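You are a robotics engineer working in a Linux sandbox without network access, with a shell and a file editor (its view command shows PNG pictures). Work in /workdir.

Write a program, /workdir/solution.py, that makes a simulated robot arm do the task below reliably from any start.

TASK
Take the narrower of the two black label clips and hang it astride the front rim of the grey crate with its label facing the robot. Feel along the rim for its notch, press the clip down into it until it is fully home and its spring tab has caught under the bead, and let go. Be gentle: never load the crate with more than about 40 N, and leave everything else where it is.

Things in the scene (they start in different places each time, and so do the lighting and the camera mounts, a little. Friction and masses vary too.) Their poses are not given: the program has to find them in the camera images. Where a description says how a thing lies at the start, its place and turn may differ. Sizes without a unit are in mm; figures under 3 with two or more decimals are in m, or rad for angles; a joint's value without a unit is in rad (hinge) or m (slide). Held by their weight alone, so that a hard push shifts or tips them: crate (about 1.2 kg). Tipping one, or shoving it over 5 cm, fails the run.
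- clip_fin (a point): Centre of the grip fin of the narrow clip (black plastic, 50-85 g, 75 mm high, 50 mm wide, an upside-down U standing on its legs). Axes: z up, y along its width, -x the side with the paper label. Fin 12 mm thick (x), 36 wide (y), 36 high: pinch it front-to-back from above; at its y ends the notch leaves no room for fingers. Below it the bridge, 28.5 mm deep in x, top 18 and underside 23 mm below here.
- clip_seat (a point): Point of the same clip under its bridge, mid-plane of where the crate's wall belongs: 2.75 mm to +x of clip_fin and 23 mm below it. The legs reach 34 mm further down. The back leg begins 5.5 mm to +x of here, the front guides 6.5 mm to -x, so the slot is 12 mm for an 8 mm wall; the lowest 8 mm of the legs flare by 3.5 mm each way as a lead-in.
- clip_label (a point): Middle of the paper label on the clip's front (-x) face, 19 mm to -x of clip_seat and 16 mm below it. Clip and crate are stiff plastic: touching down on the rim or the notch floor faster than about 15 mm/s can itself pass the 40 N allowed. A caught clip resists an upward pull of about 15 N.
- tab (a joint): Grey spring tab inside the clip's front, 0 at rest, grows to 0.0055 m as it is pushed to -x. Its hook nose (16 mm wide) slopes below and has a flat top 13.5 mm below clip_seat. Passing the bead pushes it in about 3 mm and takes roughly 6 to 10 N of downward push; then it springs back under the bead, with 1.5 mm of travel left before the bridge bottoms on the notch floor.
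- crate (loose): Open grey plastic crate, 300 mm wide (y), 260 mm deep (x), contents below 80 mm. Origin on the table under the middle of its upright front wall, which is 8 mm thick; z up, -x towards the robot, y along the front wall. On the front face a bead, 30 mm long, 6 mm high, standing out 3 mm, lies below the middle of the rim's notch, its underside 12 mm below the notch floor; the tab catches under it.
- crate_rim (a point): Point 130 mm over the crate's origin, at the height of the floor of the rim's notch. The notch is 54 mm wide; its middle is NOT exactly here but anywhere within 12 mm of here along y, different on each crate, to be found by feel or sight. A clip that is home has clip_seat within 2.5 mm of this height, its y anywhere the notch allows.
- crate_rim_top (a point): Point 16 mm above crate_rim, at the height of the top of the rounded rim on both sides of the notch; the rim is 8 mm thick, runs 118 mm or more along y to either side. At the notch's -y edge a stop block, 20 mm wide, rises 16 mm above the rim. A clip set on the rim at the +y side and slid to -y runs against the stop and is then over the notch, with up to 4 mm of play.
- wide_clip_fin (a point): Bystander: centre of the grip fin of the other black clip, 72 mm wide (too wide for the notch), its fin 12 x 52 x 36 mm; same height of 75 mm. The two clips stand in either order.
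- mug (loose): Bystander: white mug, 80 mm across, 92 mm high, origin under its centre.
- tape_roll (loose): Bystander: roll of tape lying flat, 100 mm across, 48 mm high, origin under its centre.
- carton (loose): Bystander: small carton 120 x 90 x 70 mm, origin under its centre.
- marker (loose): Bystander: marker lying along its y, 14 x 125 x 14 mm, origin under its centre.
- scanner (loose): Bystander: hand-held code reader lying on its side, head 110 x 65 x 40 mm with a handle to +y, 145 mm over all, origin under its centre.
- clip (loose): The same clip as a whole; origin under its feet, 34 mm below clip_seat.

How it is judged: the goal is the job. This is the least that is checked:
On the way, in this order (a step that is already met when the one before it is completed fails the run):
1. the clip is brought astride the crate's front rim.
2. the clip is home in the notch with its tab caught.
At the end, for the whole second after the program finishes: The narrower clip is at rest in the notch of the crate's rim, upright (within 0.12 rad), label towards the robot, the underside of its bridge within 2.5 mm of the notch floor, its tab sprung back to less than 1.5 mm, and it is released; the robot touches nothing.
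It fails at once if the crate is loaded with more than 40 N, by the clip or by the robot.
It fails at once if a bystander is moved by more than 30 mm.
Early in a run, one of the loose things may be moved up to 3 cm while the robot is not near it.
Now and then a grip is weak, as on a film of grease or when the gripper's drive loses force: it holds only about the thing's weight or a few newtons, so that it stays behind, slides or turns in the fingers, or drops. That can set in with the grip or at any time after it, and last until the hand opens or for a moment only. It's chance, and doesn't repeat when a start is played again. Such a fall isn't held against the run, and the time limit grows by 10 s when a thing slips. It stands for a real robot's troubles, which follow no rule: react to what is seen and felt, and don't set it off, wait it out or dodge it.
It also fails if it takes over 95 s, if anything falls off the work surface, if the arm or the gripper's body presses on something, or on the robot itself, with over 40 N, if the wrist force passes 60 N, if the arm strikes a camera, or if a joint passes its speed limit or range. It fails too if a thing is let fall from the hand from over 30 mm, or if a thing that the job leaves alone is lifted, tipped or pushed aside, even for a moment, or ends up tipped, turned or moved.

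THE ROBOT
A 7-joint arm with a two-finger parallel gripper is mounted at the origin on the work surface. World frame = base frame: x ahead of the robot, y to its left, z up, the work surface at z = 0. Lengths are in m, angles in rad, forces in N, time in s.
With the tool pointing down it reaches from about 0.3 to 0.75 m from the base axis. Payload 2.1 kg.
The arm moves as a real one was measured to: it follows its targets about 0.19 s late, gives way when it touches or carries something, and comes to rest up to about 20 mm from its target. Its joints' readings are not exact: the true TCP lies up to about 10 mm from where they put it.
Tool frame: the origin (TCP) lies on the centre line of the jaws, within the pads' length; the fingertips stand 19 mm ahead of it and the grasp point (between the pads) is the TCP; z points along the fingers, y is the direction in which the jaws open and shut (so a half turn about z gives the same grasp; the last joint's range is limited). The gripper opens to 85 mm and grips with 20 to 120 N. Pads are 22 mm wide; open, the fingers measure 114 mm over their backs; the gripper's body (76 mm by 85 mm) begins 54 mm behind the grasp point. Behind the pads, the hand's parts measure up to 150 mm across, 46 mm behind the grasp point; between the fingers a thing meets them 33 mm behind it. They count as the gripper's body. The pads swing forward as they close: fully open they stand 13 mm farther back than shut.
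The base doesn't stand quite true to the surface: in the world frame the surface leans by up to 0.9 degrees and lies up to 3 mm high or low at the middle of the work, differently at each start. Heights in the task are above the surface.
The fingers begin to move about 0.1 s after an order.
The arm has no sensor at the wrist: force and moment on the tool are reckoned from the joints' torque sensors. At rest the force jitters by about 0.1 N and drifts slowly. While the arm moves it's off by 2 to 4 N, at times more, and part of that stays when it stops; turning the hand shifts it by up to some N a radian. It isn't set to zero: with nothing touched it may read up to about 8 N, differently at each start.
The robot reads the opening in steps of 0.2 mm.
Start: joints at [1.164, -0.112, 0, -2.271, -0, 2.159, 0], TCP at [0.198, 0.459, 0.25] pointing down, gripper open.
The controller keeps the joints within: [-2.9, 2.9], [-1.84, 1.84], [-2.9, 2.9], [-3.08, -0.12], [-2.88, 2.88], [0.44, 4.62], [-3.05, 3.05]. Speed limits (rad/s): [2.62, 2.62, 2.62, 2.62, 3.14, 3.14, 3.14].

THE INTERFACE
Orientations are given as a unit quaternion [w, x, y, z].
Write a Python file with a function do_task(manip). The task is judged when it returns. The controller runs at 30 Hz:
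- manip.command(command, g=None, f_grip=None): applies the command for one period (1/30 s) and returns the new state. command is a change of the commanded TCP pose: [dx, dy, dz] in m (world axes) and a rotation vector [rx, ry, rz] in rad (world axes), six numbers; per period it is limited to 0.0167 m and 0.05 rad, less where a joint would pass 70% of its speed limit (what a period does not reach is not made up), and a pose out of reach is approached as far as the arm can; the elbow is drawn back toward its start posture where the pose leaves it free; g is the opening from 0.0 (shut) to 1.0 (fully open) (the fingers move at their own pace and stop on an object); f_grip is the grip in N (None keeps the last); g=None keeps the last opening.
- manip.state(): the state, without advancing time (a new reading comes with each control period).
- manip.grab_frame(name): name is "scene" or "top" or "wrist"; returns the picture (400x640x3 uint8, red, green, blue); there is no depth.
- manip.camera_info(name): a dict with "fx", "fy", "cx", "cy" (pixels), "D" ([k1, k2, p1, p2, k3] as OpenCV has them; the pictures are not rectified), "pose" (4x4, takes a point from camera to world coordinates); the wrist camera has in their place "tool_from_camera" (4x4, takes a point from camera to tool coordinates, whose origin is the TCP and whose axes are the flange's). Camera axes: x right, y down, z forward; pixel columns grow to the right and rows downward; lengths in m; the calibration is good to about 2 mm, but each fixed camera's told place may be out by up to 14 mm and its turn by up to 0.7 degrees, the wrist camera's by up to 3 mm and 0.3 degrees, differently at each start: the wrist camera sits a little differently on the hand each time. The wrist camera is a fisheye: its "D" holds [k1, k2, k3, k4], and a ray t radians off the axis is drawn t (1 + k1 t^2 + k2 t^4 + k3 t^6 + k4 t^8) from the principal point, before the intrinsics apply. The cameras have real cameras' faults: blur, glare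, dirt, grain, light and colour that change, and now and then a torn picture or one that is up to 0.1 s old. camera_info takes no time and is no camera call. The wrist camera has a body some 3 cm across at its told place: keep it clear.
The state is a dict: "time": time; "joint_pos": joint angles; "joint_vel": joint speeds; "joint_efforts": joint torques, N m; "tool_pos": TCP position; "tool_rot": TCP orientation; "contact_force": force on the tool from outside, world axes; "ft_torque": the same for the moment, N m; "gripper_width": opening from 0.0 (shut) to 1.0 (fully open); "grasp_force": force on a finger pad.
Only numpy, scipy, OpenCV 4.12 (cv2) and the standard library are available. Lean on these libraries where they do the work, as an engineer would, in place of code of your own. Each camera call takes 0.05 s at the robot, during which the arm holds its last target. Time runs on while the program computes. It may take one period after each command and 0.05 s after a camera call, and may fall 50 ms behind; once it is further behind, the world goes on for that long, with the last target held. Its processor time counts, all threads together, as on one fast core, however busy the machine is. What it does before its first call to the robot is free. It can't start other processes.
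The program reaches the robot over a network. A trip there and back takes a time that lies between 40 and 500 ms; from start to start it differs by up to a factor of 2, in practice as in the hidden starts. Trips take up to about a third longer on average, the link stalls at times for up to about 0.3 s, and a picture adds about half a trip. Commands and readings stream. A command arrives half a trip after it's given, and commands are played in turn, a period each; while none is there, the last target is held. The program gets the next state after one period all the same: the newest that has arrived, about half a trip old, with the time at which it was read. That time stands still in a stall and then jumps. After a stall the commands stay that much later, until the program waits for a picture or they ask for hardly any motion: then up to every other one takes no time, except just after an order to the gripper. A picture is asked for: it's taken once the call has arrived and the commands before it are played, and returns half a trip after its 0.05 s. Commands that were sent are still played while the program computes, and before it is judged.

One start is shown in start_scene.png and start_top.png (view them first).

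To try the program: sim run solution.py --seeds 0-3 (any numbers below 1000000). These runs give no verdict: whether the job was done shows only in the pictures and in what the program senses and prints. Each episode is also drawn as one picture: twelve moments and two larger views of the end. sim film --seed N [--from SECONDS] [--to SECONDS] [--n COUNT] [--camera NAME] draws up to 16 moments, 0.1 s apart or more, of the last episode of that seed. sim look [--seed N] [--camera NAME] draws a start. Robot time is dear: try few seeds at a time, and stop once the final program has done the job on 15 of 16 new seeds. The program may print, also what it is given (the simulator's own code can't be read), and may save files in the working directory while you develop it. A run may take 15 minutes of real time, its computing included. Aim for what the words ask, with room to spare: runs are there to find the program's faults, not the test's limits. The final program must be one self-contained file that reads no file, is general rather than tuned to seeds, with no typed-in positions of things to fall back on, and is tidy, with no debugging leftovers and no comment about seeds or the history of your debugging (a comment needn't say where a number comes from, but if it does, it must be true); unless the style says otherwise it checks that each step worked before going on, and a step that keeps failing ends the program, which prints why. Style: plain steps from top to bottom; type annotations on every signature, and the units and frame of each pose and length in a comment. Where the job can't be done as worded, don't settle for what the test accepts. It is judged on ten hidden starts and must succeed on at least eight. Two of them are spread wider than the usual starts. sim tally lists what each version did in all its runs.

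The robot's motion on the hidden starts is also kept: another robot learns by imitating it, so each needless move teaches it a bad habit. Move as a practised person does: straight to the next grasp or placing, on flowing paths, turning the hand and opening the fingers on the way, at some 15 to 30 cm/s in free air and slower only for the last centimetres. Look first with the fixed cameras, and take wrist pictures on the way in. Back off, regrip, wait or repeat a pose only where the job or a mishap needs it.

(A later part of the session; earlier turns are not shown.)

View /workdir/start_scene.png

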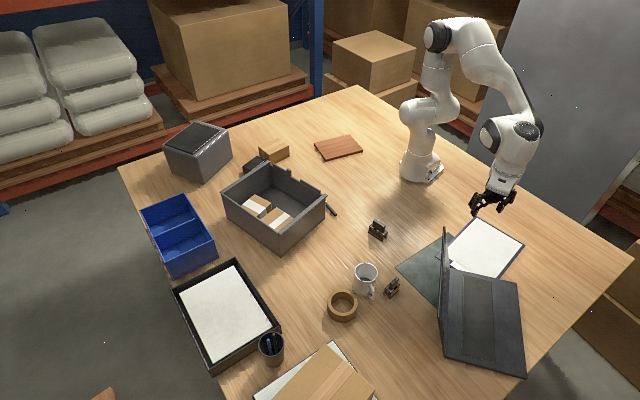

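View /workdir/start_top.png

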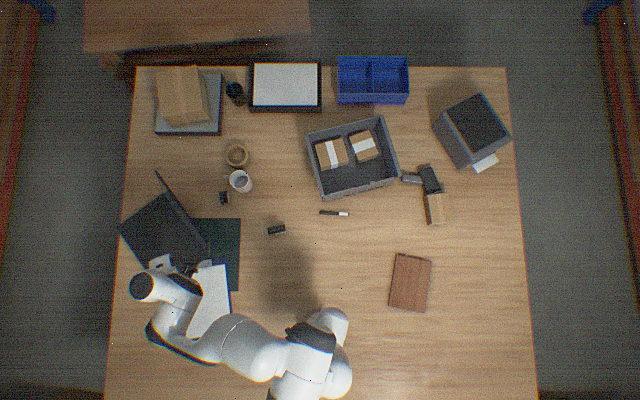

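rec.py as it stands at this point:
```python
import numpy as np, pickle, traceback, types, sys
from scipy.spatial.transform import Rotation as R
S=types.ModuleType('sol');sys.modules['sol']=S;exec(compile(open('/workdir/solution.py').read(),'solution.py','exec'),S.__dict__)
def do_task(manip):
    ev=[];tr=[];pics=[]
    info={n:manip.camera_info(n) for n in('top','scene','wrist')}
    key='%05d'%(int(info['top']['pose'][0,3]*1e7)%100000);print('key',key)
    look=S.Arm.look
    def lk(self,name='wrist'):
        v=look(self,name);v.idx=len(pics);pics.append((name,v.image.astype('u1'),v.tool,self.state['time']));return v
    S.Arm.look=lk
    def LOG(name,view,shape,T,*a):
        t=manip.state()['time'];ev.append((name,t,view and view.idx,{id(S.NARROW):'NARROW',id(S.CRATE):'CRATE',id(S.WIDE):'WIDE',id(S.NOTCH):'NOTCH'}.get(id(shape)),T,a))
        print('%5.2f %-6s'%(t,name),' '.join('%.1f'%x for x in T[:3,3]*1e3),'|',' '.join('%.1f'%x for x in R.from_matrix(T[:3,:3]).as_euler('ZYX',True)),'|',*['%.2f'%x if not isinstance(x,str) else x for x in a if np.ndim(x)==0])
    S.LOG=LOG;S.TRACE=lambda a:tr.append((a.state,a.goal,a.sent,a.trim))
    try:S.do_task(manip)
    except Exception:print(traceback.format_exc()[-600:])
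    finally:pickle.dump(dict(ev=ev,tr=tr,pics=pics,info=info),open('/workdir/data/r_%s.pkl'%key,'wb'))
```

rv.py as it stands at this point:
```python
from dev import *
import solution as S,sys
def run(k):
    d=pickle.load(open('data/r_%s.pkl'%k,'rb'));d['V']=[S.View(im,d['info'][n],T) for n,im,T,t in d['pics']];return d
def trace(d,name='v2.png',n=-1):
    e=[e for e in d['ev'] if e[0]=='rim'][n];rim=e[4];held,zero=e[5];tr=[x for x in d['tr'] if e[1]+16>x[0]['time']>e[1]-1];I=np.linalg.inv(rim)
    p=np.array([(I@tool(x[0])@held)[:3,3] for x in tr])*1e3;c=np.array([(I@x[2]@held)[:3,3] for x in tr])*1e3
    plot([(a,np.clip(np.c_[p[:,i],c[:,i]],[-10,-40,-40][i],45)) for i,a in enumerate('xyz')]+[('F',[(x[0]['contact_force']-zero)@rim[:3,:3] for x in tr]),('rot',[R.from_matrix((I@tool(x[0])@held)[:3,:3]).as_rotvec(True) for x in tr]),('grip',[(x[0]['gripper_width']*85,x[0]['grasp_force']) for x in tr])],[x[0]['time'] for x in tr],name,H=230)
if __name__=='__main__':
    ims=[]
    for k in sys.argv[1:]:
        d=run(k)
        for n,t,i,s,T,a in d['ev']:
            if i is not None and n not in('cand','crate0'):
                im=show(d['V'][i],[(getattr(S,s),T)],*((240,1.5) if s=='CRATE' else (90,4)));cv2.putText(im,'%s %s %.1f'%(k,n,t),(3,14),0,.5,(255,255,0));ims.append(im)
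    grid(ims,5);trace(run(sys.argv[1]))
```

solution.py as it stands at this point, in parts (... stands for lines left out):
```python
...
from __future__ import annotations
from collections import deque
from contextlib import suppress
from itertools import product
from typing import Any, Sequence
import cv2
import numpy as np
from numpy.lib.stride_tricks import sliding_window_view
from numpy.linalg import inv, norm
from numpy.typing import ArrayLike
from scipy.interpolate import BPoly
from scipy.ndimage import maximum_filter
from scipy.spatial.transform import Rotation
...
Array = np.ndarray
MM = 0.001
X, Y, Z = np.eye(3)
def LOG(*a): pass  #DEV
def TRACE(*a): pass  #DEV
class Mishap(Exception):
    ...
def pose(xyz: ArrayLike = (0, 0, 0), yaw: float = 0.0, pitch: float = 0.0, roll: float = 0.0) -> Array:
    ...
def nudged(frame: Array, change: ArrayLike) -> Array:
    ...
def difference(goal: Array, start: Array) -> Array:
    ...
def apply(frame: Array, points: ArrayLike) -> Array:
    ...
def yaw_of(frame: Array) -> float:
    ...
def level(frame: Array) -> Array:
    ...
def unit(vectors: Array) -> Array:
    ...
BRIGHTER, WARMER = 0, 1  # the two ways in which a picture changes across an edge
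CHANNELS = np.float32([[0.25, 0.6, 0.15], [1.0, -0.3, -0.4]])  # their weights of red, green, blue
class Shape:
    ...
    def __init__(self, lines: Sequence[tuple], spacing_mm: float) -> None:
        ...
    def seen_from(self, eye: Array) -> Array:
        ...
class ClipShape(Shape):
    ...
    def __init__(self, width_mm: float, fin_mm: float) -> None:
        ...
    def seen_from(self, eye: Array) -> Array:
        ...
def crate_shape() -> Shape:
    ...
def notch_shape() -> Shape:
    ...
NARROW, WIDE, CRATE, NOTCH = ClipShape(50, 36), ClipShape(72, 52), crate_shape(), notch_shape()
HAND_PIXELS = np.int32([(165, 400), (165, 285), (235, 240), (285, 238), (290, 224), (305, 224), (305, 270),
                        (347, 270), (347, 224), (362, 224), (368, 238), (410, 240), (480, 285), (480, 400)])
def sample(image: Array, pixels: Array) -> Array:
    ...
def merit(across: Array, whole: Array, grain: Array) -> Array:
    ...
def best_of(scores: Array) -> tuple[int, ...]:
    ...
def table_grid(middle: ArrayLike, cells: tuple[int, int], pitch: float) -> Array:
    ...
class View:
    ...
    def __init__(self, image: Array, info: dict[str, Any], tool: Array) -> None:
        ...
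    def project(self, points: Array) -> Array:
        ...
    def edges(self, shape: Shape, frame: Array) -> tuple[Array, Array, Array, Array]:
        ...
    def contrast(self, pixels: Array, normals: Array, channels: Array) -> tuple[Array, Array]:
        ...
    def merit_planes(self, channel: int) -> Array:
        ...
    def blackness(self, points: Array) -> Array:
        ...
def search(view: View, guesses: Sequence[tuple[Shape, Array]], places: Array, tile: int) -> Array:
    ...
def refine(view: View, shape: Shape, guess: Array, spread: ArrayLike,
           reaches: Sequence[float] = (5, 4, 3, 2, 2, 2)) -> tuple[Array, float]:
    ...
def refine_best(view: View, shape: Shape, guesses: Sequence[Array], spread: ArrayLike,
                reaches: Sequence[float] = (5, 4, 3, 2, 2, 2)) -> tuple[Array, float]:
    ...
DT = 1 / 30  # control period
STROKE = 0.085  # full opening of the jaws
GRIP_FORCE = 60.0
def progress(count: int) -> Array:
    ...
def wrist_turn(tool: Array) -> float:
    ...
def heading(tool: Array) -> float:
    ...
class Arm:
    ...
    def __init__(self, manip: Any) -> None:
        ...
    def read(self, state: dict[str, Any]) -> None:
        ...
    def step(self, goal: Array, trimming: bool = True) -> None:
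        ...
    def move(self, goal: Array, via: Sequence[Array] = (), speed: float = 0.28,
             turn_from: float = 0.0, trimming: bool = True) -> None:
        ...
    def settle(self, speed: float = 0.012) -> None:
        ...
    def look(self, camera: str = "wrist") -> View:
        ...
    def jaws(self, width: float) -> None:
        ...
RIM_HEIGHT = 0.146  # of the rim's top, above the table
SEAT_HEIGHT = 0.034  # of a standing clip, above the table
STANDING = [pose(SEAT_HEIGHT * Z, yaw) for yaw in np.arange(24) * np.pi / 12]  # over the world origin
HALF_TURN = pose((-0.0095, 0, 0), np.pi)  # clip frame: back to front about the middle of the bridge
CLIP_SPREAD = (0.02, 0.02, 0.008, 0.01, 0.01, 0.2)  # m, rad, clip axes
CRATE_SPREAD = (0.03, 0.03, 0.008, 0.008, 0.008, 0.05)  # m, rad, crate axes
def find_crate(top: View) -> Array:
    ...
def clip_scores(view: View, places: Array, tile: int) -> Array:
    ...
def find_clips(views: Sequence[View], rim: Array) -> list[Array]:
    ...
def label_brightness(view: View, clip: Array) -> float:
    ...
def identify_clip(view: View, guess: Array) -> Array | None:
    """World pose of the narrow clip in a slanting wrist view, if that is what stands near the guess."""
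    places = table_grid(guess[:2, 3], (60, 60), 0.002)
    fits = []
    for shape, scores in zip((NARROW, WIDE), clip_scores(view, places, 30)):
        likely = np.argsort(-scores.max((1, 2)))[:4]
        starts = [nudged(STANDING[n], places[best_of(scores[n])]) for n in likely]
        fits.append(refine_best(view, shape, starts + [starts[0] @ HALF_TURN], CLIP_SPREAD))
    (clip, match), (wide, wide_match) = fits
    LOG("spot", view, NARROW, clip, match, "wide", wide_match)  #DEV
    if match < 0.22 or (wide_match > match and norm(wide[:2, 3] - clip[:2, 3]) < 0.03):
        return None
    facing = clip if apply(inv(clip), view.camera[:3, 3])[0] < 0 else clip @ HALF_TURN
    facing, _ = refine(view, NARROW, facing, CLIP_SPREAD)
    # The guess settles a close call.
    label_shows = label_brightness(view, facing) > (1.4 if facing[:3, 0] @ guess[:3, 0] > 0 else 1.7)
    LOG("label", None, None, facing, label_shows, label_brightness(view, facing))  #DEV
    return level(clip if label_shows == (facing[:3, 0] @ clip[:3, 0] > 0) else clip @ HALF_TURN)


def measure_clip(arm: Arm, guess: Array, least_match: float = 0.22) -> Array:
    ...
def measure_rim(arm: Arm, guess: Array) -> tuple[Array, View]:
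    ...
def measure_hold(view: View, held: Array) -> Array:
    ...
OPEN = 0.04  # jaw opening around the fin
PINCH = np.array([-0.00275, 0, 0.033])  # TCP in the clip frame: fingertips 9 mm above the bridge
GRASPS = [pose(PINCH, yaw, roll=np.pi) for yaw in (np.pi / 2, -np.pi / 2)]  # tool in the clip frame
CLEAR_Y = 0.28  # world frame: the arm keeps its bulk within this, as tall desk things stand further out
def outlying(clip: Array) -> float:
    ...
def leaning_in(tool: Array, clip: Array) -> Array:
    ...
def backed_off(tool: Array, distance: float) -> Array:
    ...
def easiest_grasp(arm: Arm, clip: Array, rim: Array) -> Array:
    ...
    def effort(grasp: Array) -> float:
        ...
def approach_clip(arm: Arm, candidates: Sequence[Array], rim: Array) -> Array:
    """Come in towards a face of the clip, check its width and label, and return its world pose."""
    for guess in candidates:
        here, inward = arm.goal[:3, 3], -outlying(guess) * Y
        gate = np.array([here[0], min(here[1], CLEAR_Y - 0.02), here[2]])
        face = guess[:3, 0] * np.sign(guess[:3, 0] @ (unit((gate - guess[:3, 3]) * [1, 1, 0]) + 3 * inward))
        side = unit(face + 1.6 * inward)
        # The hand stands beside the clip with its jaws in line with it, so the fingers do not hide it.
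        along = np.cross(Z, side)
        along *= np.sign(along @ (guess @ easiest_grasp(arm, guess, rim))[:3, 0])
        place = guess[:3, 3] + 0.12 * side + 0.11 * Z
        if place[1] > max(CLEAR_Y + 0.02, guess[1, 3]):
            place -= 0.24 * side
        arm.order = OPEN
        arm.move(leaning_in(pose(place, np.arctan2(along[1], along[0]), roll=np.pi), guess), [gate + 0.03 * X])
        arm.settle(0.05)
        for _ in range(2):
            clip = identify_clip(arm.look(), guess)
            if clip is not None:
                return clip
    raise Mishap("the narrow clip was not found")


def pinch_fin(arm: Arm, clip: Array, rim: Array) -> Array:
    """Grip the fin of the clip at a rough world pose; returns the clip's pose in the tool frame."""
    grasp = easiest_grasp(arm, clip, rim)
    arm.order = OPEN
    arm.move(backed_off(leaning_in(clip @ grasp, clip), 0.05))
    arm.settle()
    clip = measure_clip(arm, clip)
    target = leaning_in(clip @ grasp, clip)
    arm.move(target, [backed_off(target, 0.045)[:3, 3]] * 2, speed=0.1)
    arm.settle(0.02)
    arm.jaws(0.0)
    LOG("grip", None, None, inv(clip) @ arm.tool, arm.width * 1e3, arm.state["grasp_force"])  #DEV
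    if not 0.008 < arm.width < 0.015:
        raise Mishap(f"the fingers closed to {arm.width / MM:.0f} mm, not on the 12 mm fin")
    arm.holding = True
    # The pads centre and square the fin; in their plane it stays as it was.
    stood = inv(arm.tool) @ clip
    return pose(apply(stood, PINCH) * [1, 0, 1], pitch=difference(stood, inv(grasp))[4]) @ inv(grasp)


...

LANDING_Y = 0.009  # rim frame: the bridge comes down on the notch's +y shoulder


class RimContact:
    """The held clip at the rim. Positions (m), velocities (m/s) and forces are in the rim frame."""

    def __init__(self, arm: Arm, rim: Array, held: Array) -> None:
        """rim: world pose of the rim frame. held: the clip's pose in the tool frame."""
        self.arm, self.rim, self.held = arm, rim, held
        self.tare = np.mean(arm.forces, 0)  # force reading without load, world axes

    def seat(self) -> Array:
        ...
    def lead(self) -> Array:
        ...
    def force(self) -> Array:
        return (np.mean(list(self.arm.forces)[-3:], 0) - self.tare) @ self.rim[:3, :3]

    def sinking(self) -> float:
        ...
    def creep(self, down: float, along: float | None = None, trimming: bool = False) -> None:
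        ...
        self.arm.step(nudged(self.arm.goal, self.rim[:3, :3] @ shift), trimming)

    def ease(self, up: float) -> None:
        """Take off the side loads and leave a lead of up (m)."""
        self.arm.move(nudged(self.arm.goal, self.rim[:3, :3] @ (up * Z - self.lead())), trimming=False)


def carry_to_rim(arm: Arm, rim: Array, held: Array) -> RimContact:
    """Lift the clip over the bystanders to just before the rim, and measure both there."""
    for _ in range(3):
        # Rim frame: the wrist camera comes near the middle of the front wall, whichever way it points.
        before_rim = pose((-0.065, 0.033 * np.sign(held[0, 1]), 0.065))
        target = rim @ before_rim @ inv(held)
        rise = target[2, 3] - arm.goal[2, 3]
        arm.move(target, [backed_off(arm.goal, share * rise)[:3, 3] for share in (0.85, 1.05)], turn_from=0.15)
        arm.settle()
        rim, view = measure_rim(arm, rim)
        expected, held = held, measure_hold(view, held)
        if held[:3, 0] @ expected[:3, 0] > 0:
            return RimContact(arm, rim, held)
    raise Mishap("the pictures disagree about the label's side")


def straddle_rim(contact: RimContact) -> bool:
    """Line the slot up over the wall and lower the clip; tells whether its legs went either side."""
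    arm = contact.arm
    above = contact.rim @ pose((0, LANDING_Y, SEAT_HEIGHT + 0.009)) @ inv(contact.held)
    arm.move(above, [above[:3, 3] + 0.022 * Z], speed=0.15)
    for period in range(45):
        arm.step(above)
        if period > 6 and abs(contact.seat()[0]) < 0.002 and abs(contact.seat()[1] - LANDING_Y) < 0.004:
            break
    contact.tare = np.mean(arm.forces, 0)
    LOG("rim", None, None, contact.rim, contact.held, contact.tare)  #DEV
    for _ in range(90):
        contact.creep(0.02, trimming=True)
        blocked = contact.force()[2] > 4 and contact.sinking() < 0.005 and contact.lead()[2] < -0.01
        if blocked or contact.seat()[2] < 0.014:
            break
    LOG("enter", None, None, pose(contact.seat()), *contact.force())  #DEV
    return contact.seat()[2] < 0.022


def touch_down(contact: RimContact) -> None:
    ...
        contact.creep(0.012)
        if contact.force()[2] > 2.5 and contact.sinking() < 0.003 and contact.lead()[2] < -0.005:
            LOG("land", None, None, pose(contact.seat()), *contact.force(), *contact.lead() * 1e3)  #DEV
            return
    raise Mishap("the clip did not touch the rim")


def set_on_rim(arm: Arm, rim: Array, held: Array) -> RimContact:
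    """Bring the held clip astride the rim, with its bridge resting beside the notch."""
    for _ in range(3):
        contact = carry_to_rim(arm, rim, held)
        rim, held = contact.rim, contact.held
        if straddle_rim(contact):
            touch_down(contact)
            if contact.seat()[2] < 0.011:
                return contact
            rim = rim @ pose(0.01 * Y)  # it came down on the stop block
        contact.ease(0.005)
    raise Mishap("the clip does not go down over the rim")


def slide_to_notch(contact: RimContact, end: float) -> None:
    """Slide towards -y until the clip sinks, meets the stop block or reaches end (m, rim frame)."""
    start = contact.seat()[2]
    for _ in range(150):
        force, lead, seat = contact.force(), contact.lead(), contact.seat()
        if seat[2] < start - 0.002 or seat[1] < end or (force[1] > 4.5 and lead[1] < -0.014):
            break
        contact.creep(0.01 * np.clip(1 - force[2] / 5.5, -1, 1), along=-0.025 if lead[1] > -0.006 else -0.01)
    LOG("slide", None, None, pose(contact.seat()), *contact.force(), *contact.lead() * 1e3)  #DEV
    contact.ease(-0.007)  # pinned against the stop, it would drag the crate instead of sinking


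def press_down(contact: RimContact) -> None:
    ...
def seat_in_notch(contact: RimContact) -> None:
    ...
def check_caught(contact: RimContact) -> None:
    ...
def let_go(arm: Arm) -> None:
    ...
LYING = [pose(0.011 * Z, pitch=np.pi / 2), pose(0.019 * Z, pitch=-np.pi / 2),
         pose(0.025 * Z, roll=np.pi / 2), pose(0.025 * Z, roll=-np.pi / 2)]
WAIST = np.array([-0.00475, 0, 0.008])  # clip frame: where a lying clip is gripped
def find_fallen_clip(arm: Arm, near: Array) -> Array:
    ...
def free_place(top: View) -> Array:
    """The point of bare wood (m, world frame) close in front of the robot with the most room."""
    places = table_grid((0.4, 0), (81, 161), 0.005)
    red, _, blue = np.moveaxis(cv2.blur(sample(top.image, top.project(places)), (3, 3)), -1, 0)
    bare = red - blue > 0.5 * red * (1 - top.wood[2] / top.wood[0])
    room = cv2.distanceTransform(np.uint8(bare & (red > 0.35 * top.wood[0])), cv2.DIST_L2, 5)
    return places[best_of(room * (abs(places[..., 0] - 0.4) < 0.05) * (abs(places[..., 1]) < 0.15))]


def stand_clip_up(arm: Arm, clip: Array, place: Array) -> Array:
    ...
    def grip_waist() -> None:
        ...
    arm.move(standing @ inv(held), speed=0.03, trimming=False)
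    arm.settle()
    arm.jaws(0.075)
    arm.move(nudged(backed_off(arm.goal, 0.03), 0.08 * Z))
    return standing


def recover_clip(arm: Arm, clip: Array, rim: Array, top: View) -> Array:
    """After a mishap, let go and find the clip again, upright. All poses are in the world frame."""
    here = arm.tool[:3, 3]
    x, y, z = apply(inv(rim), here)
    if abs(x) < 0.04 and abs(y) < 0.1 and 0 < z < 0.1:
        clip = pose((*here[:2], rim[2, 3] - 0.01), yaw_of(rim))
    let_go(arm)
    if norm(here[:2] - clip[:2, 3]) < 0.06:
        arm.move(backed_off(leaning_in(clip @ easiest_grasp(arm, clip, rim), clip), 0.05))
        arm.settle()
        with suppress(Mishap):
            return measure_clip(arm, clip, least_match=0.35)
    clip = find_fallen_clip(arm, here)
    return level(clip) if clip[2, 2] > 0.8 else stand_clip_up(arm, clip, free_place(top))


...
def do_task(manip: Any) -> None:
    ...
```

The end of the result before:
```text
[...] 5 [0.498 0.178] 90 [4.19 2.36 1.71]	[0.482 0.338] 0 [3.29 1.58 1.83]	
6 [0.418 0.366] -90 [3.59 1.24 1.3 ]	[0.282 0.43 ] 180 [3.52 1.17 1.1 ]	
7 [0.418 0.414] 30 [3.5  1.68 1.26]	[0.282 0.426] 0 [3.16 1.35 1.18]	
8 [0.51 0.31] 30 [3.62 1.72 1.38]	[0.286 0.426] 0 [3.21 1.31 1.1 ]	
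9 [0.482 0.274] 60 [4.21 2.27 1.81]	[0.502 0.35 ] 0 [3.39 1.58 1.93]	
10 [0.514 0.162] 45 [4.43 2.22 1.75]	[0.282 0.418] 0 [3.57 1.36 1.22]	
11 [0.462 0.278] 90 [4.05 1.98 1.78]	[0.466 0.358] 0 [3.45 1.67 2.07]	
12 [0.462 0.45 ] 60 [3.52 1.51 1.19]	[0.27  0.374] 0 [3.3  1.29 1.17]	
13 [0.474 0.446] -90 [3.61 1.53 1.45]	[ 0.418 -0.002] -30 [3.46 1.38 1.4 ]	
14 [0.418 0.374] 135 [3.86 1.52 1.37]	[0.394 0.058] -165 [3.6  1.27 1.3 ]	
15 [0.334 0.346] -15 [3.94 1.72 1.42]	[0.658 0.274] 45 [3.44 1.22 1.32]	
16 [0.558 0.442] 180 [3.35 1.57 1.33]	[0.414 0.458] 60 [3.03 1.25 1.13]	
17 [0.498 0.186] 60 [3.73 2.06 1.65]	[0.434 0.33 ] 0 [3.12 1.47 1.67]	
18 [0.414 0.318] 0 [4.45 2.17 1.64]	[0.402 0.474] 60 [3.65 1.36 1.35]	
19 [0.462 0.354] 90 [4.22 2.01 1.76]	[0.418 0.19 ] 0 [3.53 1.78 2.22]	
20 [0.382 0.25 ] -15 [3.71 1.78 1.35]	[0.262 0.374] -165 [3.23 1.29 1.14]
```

```bash
cd /workdir; cat > ed.py <<'E'
s=open('/workdir/solution.py').read()
def rep(a,b,n=1):
    global s
    assert s.count(a)==n,(s.count(a),a)
    s=s.replace(a,b);open('/workdir/solution.py','w').write(s)
def between(a,b,new):
    i=s.index(a);j=s.index(b,i) if b else len(s);rep(s[i:j],new)
E
python3 - <<'E'
from ed import *
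rep(', 143)',', 146)',6)
rep('''        fits.append(refine_best(view, shape, starts + [starts[0] @ HALF_TURN], CLIP_SPREAD))''',
'''        fits.append(refine_best(view, shape, starts + [starts[0] @ HALF_TURN], on_table))''')
rep('''    fits = []
''','''    on_table = (0.02, 0.02, 0.0008, 0.005, 0.005, 0.2)  # further off, the wide clip would look narrow
    fits = []
''')
rep('''    return places[best_of(room * (abs(places[..., 0] - 0.4) < 0.05) * (abs(places[..., 1]) < 0.15))]''',
'''    return places[best_of(np.minimum(0.005 * room, 0.12) - 0.3 * norm((places - 0.4 * X) * [2, 1, 1], axis=2))]''')
rep('close in front of the robot with the most room','in front of the robot that has room around it')
rep('''            place -= 0.24 * side
''','''            place -= 0.24 * side
        place[1] = min(place[1], CLEAR_Y + 0.04)
''')
between('    def __init__(self, arm: Arm, rim: Array, held','    def seat','''    def __init__(self, arm: Arm, rim: Array) -> None:
        self.arm = arm
        self.rim = rim  # world pose of the rim frame, as last measured
        self.held = np.eye(4)  # the clip's pose in the tool frame, once gripped
        self.unloaded = np.zeros(3)  # force reading without load, world axes

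    def tare(self) -> None:
        self.unloaded = np.mean(self.arm.forces, 0)
        LOG("rim", None, None, self.rim, self.held, self.unloaded)  #DEV

    def at_rim(self) -> bool:
        """Whether the hand is where the clip's legs are, or would be, on either side of the wall."""
        x, y, z = self.seat()
        return abs(x) < 0.015 and abs(y) < 0.08 and -0.04 < z < 0.022

''')
rep('- self.tare) @','- self.unloaded) @')
between('def carry_to_rim','def straddle_rim','''def carry_to_rim(contact: RimContact) -> None:
    """Lift the clip over the bystanders to just before the rim, and measure both there."""
    arm = contact.arm
    for _ in range(3):
        # Rim frame: the wrist camera comes near the middle of the front wall, whichever way it points.
        before_rim = pose((-0.065, 0.033 * np.sign(contact.held[0, 1]), 0.065))
        target = contact.rim @ before_rim @ inv(contact.held)
        rise = target[2, 3] - arm.goal[2, 3]
        arm.move(target, [backed_off(arm.goal, share * rise)[:3, 3] for share in (0.85, 1.05)], turn_from=0.15)
        arm.settle()
        contact.rim, view = measure_rim(arm, contact.rim)
        expected, contact.held = contact.held, measure_hold(view, contact.held)
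        if contact.held[:3, 0] @ expected[:3, 0] > 0:
            return
    raise Mishap("the pictures disagree about the label's side")


''')
rep('''    contact.tare = np.mean(arm.forces, 0)
    LOG("rim", None, None, contact.rim, contact.held, contact.tare)  #DEV
''','''    contact.tare()
''')
between('def set_on_rim','def slide_to_notch','''def set_on_rim(contact: RimContact) -> None:
    """Bring the held clip astride the rim, with its bridge resting beside the notch."""
    for _ in range(3):
        carry_to_rim(contact)
        if straddle_rim(contact):
            touch_down(contact)
            if contact.seat()[2] > 0.011:  # on the stop block: step off it
                contact.ease(0.005)
                contact.arm.move(nudged(contact.arm.goal, 0.025 * contact.rim[:3, 1]), speed=0.04, trimming=False)
                touch_down(contact)
            return
        contact.ease(0.005)
    raise Mishap("the clip does not go down over the rim")


''')
between('def recover_clip',None,'''def recover_clip(contact: RimContact, clip: Array, top: View) -> Array:
    """After a mishap, let go and find the clip again. Its last and new poses are upright, world frame."""
    arm, rim = contact.arm, contact.rim
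    here = arm.tool[:3, 3]
    x, y, z = apply(inv(rim), here)
    if abs(x) < 0.02 and abs(y) < 0.1 and z < 0.1:
        clip = rim @ pose((0, y, -0.008))
    let_go(arm)
    if norm(here[:2] - clip[:2, 3]) < 0.06:
        hover_over(arm, clip, easiest_grasp(arm, clip, rim))
        with suppress(Mishap):
            return measure_clip(arm, clip, least_match=0.35)
    clip = find_fallen_clip(arm, here)
    return level(clip) if clip[2, 2] > 0.8 else stand_clip_up(arm, clip, free_place(top))


# ---------------------------------------------------------------- the job

def do_task(manip: Any) -> None:
    arm = Arm(manip)
    try:
        # 1. Look from the start pose, then come in and make sure of the clip (world pose).
        top, scene, wrist = (arm.look(camera) for camera in ("top", "scene", "wrist"))
        contact = RimContact(arm, find_crate(top) @ pose(RIM_HEIGHT * Z))
        clip = approach_clip(arm, find_clips((top, scene, wrist), contact.rim)[:3], contact.rim)
    except Mishap as why:
        print(f"Giving up: {why}.")
        return

    for attempt in range(5):
        try:
            if attempt:
                clip = recover_clip(contact, clip, top)

            # 2. Pinch its fin.
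            contact.held = pinch_fin(arm, clip, contact.rim)

            # 3. Set it astride the rim, unless a mishap has left it there.
            if contact.at_rim():
                contact.tare()
            else:
                set_on_rim(contact)

            # 4. Feel for the notch, press the clip home and check that the tab has caught.
            seat_in_notch(contact)
            check_caught(contact)

            # 5. Let go.
            let_go(arm)
            print("The clip is home and its tab has caught.")
            return
        except Mishap as why:
            print(f"Attempt {attempt + 1}: {why}.")
            if arm.holding and not contact.at_rim():
                break  # letting go here would drop the clip
    print("Giving up for the reason above.")
''')
rep('''def pinch_fin(''','''def hover_over(arm: Arm, clip: Array, grasp: Array) -> None:
    """Bring the opening fingers to rest just above the fin of a clip (world pose)."""
    arm.order = OPEN
    arm.move(backed_off(leaning_in(clip @ grasp, clip), 0.05))
    arm.settle()


def pinch_fin(''')
rep('''    arm.order = OPEN
    arm.move(backed_off(leaning_in(clip @ grasp, clip), 0.05))
    arm.settle()
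    clip = measure_clip''','''    hover_over(arm, clip, grasp)
    clip = measure_clip''')
E
cat > go.sh <<'E'
for s in "$@"; do (sim run ${P:-rec.py} --seeds $s | grep -v -e printed -e ' run$' -e crate0 -e ' rim ' -e enter| sed 's/peaks.*: {/{/'); done
E
bash go.sh 4-7 2 100
```

```text
seed 4: ran (23.22 s, 1.06 s of it while the program computed)
  {'wrist_N': 16.98, 'joint_speed': 0.47}
    key 23663
     1.38 cand   494.0 274.0 34.0 | 90.0 0.0 0.0 | 4.14 2.07 1.94
     1.38 cand   446.0 350.0 34.0 | 0.0 0.0 0.0 | 3.57 1.63 2.07
     3.97 spot   485.6 260.5 34.2 | -92.2 -0.2 0.1 | 0.77 wide 0.53
     3.97 label  485.6 267.8 33.5 | 87.9 0.3 -0.3 | 0.00 1.19
     5.65 hover  488.1 259.2 36.7 | -90.3 -0.1 -0.0 | 0.76
     7.28 grip   -4.5 0.6 33.0 | 88.4 0.0 -180.0 | 11.02 60.04
    10.13 crate  596.1 -130.3 5.9 | -13.0 -0.5 -0.4 | 0.64
    10.13 notch  596.5 -124.4 152.2 | -13.0 -0.5 -0.4 | 0.60 4.89
    10.13 held   521.7 -66.3 208.5 | -14.8 -0.1 0.8 | 0.40 -1.89 1.04 -0.61 feet 0.76
    14.97 land   -2.4 10.7 -3.4 | 0.0 0.0 0.0 | -0.67 -0.55 4.00 2.25 -1.36 -8.45
    16.47 slide  -2.9 0.7 -5.5 | 0.0 0.0 0.0 | -1.52 0.87 1.96 2.04 -9.19 -8.74
    19.07 press  -3.1 1.7 -17.6 | 0.0 0.0 0.0 | -3.31 -1.77 12.84 0.07 -0.93 -26.50
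    20.21 tug    -2.7 1.8 -16.6 | 0.0 0.0 0.0 | -0.91 -1.63 -2.53 -0.30 -0.06 17.04
    The clip is home and its tab has caught.
seed 5: ran (23.17 s, 1.1 s of it while the program computed)
  {'wrist_N': 17.82, 'joint_speed': 0.34}
    key 04449
     1.27 cand   498.0 178.0 34.0 | 90.0 0.0 0.0 | 4.19 2.36 1.71
     1.27 cand   482.0 338.0 34.0 | 0.0 0.0 0.0 | 3.29 1.58 1.83
     3.64 spot   510.6 162.1 34.5 | 88.3 -0.2 -0.0 | 0.69 wide 0.52
     3.64 label  507.5 158.0 39.1 | -93.0 -0.1 -0.1 | 0.00 1.06
     5.44 hover  505.6 161.0 34.8 | 86.9 -0.0 0.0 | 0.74
     7.04 grip   -4.7 5.4 37.1 | -89.4 -0.1 -179.8 | 10.85 58.99
    10.11 crate  530.4 -100.6 -0.5 | -6.5 -0.8 -0.3 | 0.54
    10.11 notch  527.6 -109.9 145.6 | -6.5 -0.8 -0.3 | 0.56 -10.33
    10.11 held   453.6 -116.8 212.3 | -7.3 -0.1 0.3 | 0.38 -0.88 0.26 -1.46 feet 0.60
    15.47 land   -0.1 9.0 -0.3 | 0.0 0.0 0.0 | -1.10 0.37 3.80 0.07 -0.01 -6.68
    16.31 slide  -1.1 2.1 -2.8 | 0.0 0.0 0.0 | 0.66 0.79 0.25 1.06 -5.83 -6.53
    19.02 press  -1.1 1.9 -16.7 | 0.0 0.0 0.0 | -3.20 0.02 13.11 -0.00 0.22 -26.43
    20.21 tug    -0.9 2.1 -14.6 | 0.0 0.0 0.0 | -0.42 0.46 -2.57 -0.17 -0.12 16.90
    The clip is home and its tab has caught.
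seed 6: ran (29.97 s, 1.14 s of it while the program computed)
  {'wrist_N': 21.28, 'joint_speed': 0.48}
    key 03141
     1.24 cand   418.0 366.0 34.0 | -90.0 0.0 0.0 | 3.59 1.24 1.30
     1.24 cand   282.0 430.0 34.0 | 180.0 0.0 0.0 | 3.52 1.17 1.10
     3.42 spot   421.1 353.5 34.1 | -88.4 -0.0 0.0 | 0.25 wide 0.30
     3.65 spot   392.3 388.2 34.1 | -134.4 0.0 0.0 | 0.28 wide 0.30
     3.65 label  397.2 389.0 41.6 | 44.2 -0.1 -0.2 | 0.00 0.92
     6.38 hover  367.8 417.4 34.2 | -130.0 -0.0 0.0 | 0.19
     6.52 hover  394.7 388.2 40.3 | -142.5 -0.1 -0.0 | 0.24
     8.12 grip   -5.1 1.6 34.0 | -88.1 -9.2 172.5 | 11.02 61.81
    12.65 crate  468.6 -185.9 8.5 | -3.0 -0.0 -0.3 | 0.50
    12.70 notch  469.1 -178.1 154.7 | -3.0 -0.0 -0.3 | 0.39 7.12
    12.70 held   395.0 -200.6 209.4 | -4.1 -0.7 0.4 | 0.29 -0.59 -0.02 0.06 feet 1.01
    16.83 land   3.1 9.1 11.1 | 0.0 0.0 0.0 | 1.31 -0.06 4.69 0.39 -0.12 -5.51
    20.70 land   3.5 33.7 -5.8 | 0.0 0.0 0.0 | -0.24 0.46 2.61 3.29 0.35 -6.99
    22.96 slide  3.1 17.6 -8.2 | 0.0 0.0 0.0 | 0.02 2.24 -0.18 4.05 -10.41 -7.45
    25.50 press  2.9 16.5 -21.7 | 0.0 0.0 0.0 | -2.50 2.24 13.29 0.56 1.26 -25.89
    26.80 tug    2.8 15.2 -19.6 | 0.0 0.0 0.0 | 1.23 0.30 -2.87 -0.05 1.12 18.43
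    The clip is home and its tab has caught.
seed 7: ran (38.99 s, 4.25 s of it while the program computed)
  {'wrist_N': 26.36, 'joint_speed': 0.7}
    key 98428
     1.30 cand   418.0 414.0 34.0 | 30.0 0.0 0.0 | 3.49 1.68 1.26
     1.30 cand   282.0 426.0 34.0 | 0.0 0.0 0.0 | 3.15 1.34 1.18
     3.42 spot   412.1 408.7 34.0 | -63.4 0.0 0.0 | 0.35 wide 0.45
     3.65 spot   414.3 403.8 34.0 | -64.6 0.0 0.0 | 0.35 wide 0.45
     6.12 spot   281.4 468.1 34.0 | -79.5 0.0 -0.0 | 0.32 wide 0.32
     6.12 label  278.5 484.6 29.3 | 99.0 -0.0 0.1 | 0.00 1.36
     7.60 hover  283.8 435.2 31.7 | -79.4 0.0 0.0 | 0.22
     7.73 hover  283.4 433.8 34.0 | -80.6 0.0 0.0 | 0.22
     7.87 hover  283.4 434.4 32.3 | -78.8 -0.0 0.0 | 0.27
     9.57 grip   -2.5 1.2 37.5 | 88.7 -2.7 -169.1 | 1.03 0.00
    Attempt 1: the fingers closed to 1 mm, not on the 12 mm fin.
    12.19 hover  281.3 436.9 29.3 | -82.0 0.0 -0.0 | 0.30
    12.32 hover  283.4 434.9 31.0 | -78.5 0.0 0.0 | 0.23
    12.46 hover  283.0 433.7 33.9 | -79.5 0.0 0.0 | 0.22
    15.07 fallen 210.0 352.3 15.1 | -59.8 -86.0 70.0 | 0.46
    Attempt 2: the lying clip was missed.
    22.77 fallen 238.1 365.4 18.5 | -147.6 -88.8 -13.6 | 0.32
    24.48 fallen 277.2 405.5 34.6 | -168.0 0.8 1.0 | 0.36
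    Attempt 3: the fallen clip was not found.
    27.80 fallen 209.2 353.9 13.9 | -73.9 -82.5 83.7 | 0.48
    Attempt 4: the lying clip was missed.
    35.17 fallen 292.7 477.7 8.7 | 41.7 79.0 30.8 | 0.44
    Attempt 5: the hand ran into something.
    Giving up for the reason above.
seed 4 drawn, picture: /workdir/pics/film_36_4.png
seed 5 drawn, picture: /workdir/pics/film_36_5.png
seed 6 drawn, picture: /workdir/pics/film_36_6.png
seed 7 drawn, picture: /workdir/pics/film_36_7.png
seed 2: ran (23.31 s, 1.13 s of it while the program computed)
  {'wrist_N': 17.18, 'joint_speed': 0.5}
    key 02034
     1.32 cand   582.0 266.0 34.0 | 60.0 0.0 0.0 | 4.23 2.21 1.82
     1.32 cand   446.0 166.0 34.0 | 0.0 0.0 0.0 | 3.56 1.74 2.02
     4.00 spot   558.5 268.2 34.2 | 66.8 0.0 -0.0 | 0.45 wide 0.33
     4.00 label  558.8 266.9 36.4 | 66.4 -0.1 -0.2 | 1.00 2.20
     5.54 hover  560.8 263.1 41.0 | 66.3 -0.0 -0.1 | 0.64
     7.10 grip   -4.2 1.1 34.7 | 90.8 -0.8 -179.3 | 10.85 60.76
     9.83 crate  600.3 -164.4 -0.1 | -1.5 -0.7 -0.1 | 0.54
     9.83 notch  598.2 -152.2 145.8 | -1.5 -0.7 -0.1 | 0.33 11.80
     9.83 held   536.1 -151.5 210.1 | -1.7 -0.7 0.1 | 0.37 -1.16 0.97 -1.19 feet 0.79
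    13.80 land   -0.3 11.1 4.1 | 0.0 0.0 0.0 | -0.67 0.39 2.96 0.26 -1.75 -7.63
    15.90 slide  -0.9 -3.0 2.7 | 0.0 0.0 0.0 | -0.71 4.32 4.03 1.16 -11.49 -11.22
    18.97 press  -0.8 -1.9 -12.2 | 0.0 0.0 0.0 | -3.02 1.01 11.92 -4.03 -1.32 -27.81
    20.19 tug    -0.7 -1.6 -10.0 | 0.0 0.0 0.0 | -2.10 -0.24 -3.66 -0.65 -0.32 16.77
    The clip is home and its tab has caught.
seed 2 drawn, picture: /workdir/pics/film_37_2.png
seed 100: ran (22.68 s, 0.99 s of it while the program computed)
  {'wrist_N': 17.39, 'joint_speed': 0.7}
    key 02014
     1.18 cand   462.0 450.0 34.0 | 60.0 0.0 0.0 | 3.52 1.51 1.19
     1.18 cand   270.0 374.0 34.0 | 0.0 0.0 0.0 | 3.32 1.30 1.17
     3.46 spot   439.6 445.4 34.3 | 73.7 0.1 0.0 | 0.42 wide 0.24
     3.46 label  441.4 441.1 39.9 | 72.4 0.4 0.0 | 1.00 3.28
     5.06 hover  442.4 444.1 37.8 | 70.8 0.0 0.0 | 0.53
     6.69 grip   -1.6 -1.8 39.1 | 90.3 -4.1 169.5 | 10.85 59.79
    10.32 crate  550.9 -173.9 2.4 | -15.0 -0.4 -0.3 | 0.54
    10.32 notch  553.7 -160.2 148.4 | -15.0 -0.4 -0.3 | 0.52 13.30
    10.32 held   502.2 -142.6 212.3 | -15.5 -0.4 -0.0 | 0.40 -1.38 0.21 -2.09 feet 0.66
    14.68 land   -0.7 9.5 -0.3 | 0.0 0.0 0.0 | -1.39 -1.73 3.34 0.66 -0.39 -8.74
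    15.65 slide  -1.5 3.1 -2.5 | 0.0 0.0 0.0 | -0.64 0.59 2.38 0.21 -7.01 -8.31
    18.55 press  -1.6 4.5 -16.4 | 0.0 0.0 0.0 | -4.10 -0.81 12.95 -3.22 -1.24 -25.90
    19.72 tug    -2.1 5.2 -14.3 | 0.0 0.0 0.0 | -1.45 -0.77 -3.72 -1.83 -0.65 16.42
    The clip is home and its tab has caught.
seed 100 drawn, picture: /workdir/pics/film_38_100.png
```

```bash
cd /workdir; sed -i 's/(90,4)/(120,3)/' rv.py; python3 rv.py 03141 98428 02014
```

View /workdir/v.png

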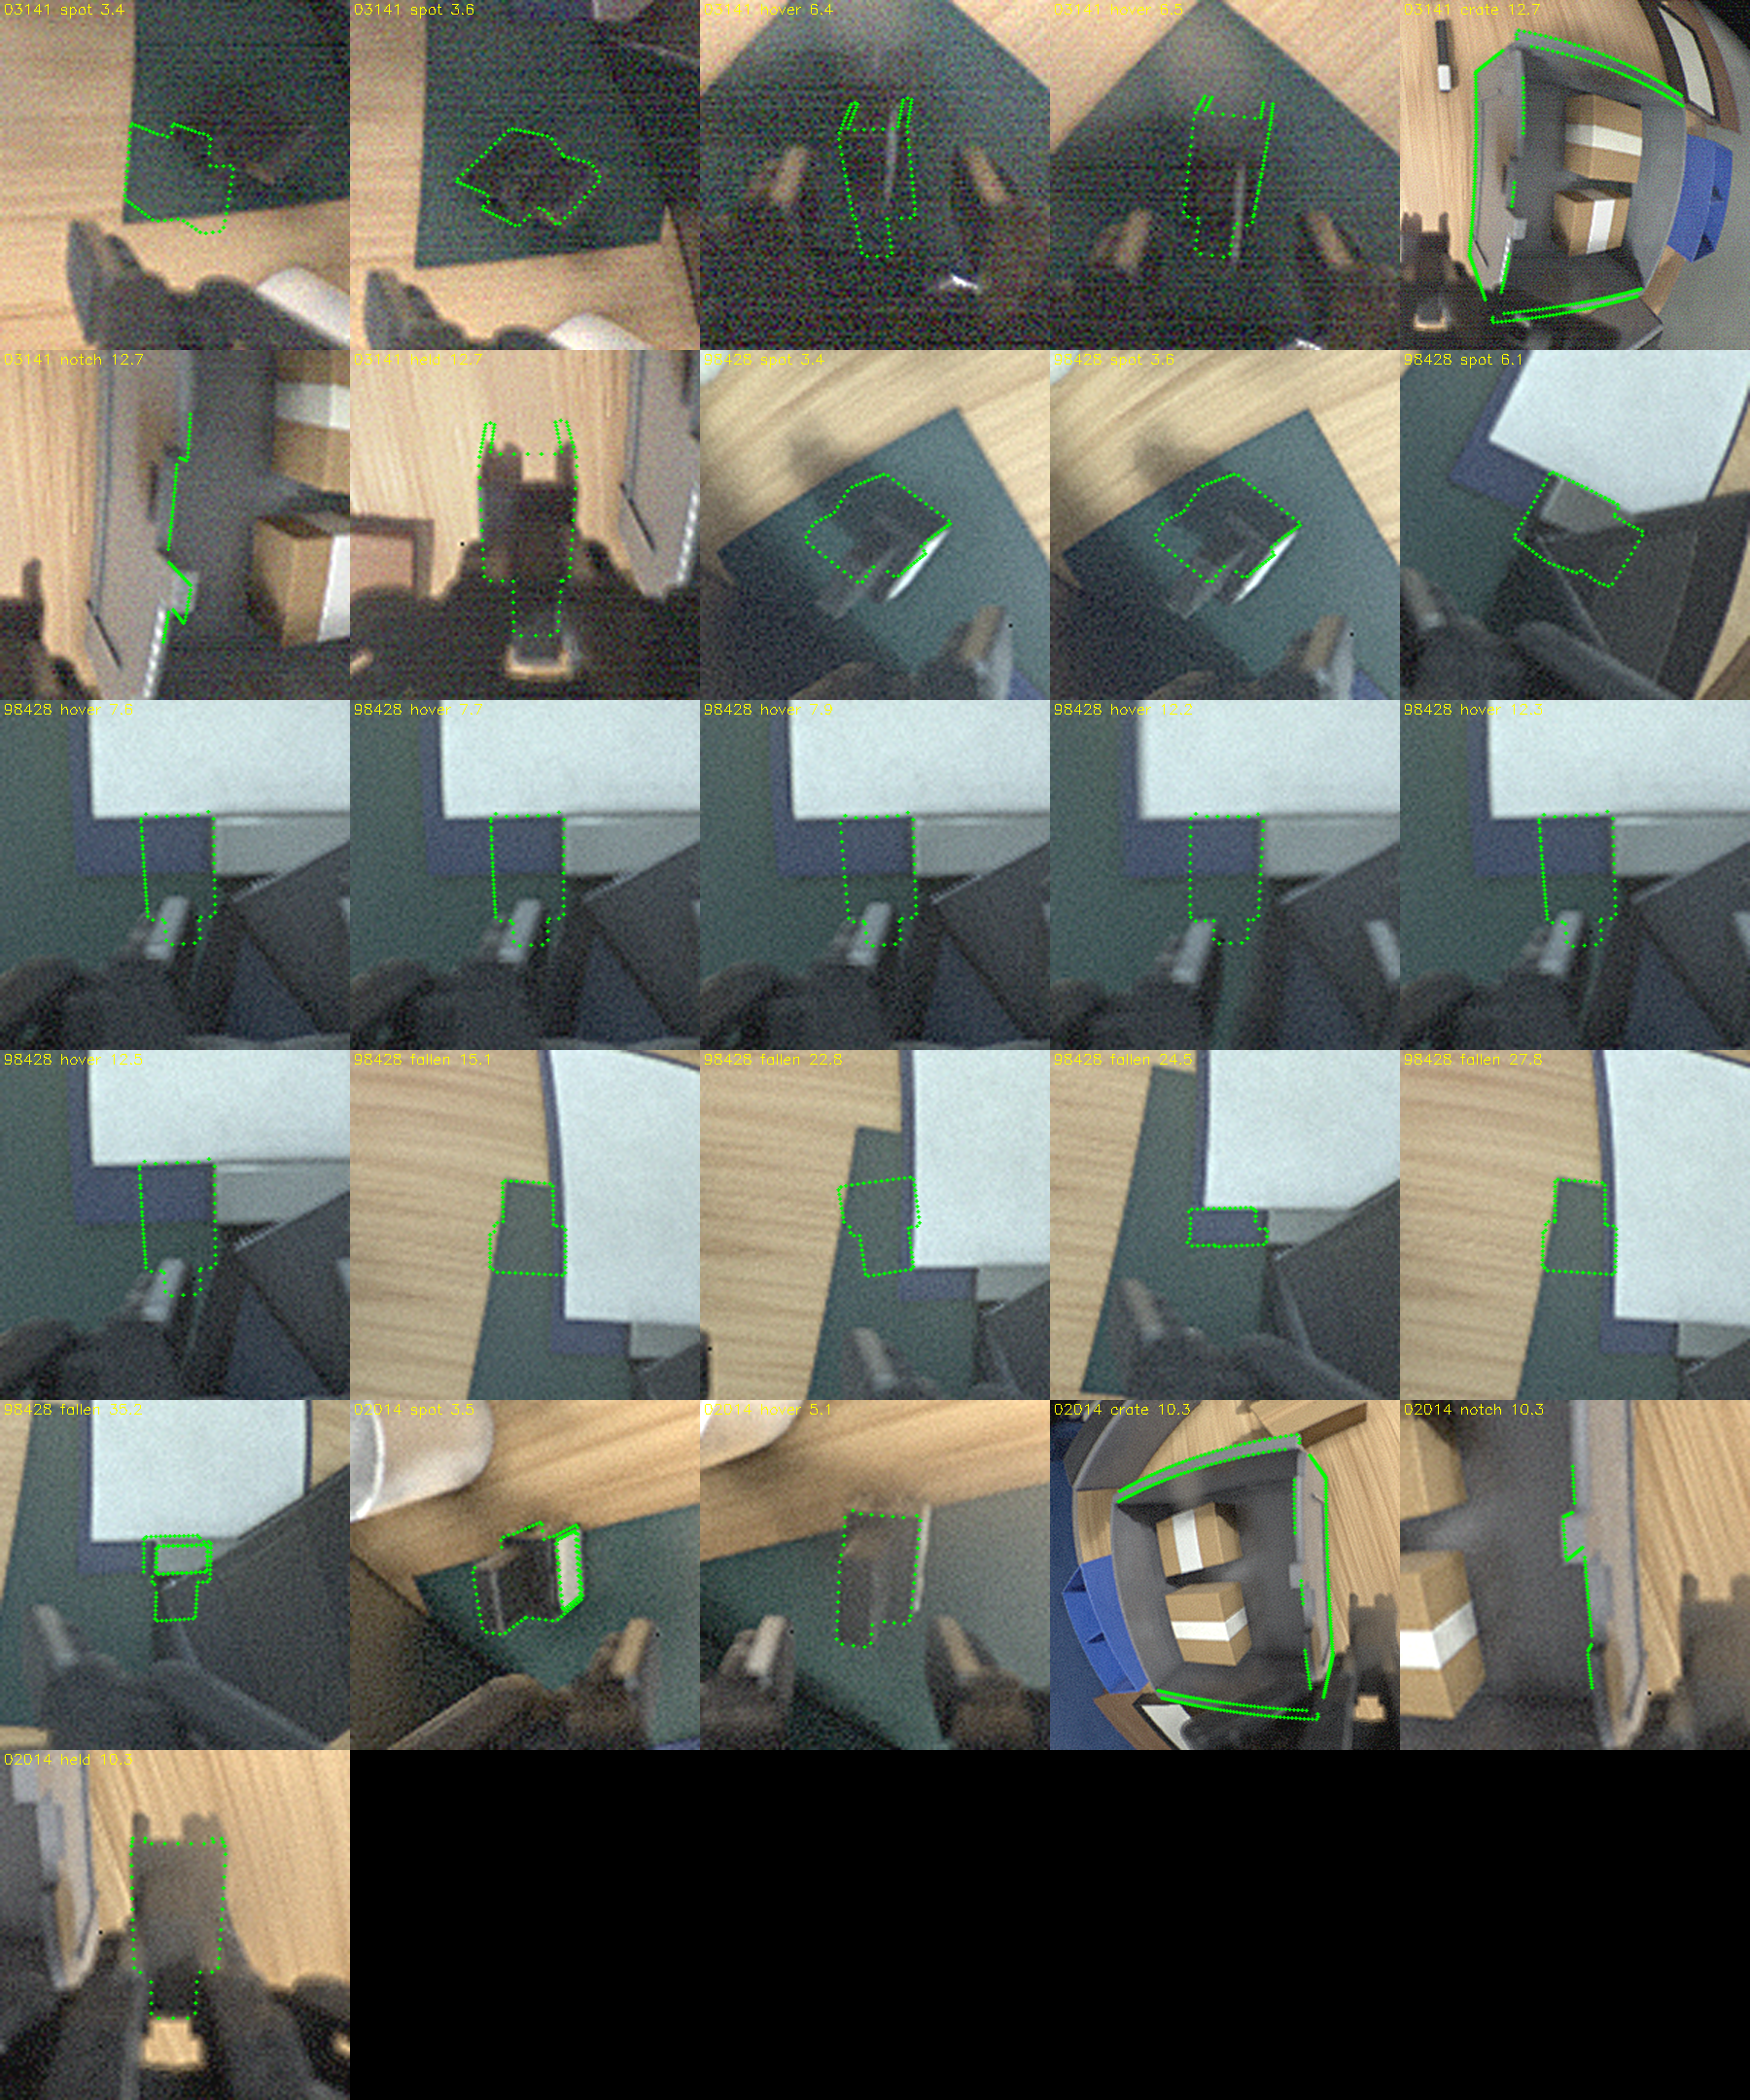

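```bash
cd /workdir; cat > t7.py <<'E'
from rv import *
from solution import *
ims=[]
for k,c in (('03141',(.394,.389)),('98428',(.418,.408)),('02014',(.442,.444)),('37122',(.433,.21)),('52969',(.525,.351)),('99940',(.507,.312)),('02034',(.56,.265))):
    d=run(k);o=[]
    for v in d['V'][:5]+(d['V'][5:6] if k=='03141' else []):
        b=cv2.GaussianBlur(v.image,(0,0),1.5);G=b[...,1]*(v.wood[0]/v.wood[1]/1.27);g=(G-b[...,0])/(G+b[...,0]+20)
        f=lambda p:round(float(sample(g,v.project(np.array([[p]])))[0,0]),2)
        o.append((f((*c,.06)),f((.33,.35,0))))
        if v in d['V'][3:] :
            p=v.project(np.array([*c,.04])).astype(int);z=zoom(g,p[0]-50,p[1]-50,100,100,3);ims.append(cv2.applyColorMap(np.clip((z+.1)/.4*255,0,255).astype('u1'),cv2.COLORMAP_TURBO)[...,::-1])
    print(k,o)
grid(ims,5)
E
python3 t7.py
```

View /workdir/v.png

```text
03141 [(-0.03, 0.04), (-0.04, -0.04), (-0.02, -0.06), (-0.06, 0.03), (-0.03, 0.02), (-0.02, 0.02)]
98428 [(0.06, 0.04), (0.0, -0.04), (-0.01, -0.0), (0.01, -0.03), (0.03, 0.01)]
02014 [(-0.08, 0.08), (-0.03, -0.04), (-0.06, -0.03), (-0.02, 0.01), (-0.03, -0.03)]
37122 [(-0.05, -0.09), (-0.1, -0.01), (-0.1, -0.03), (-0.1, 0.04), (-0.03, 0.04)]
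52969 [(-0.12, -0.11), (-0.09, -0.01), (-0.09, -0.06), (-0.07, -0.02), (-0.01, -0.02)]
99940 [(-0.1, 0.05), (-0.14, -0.02), (-0.06, -0.01), (-0.07, 0.05), (-0.0, -0.01)]
02034 [(-0.03, -0.1), (-0.11, -0.09), (-0.04, -0.04), (-0.06, -0.03), (-0.04, -0.04)]
```

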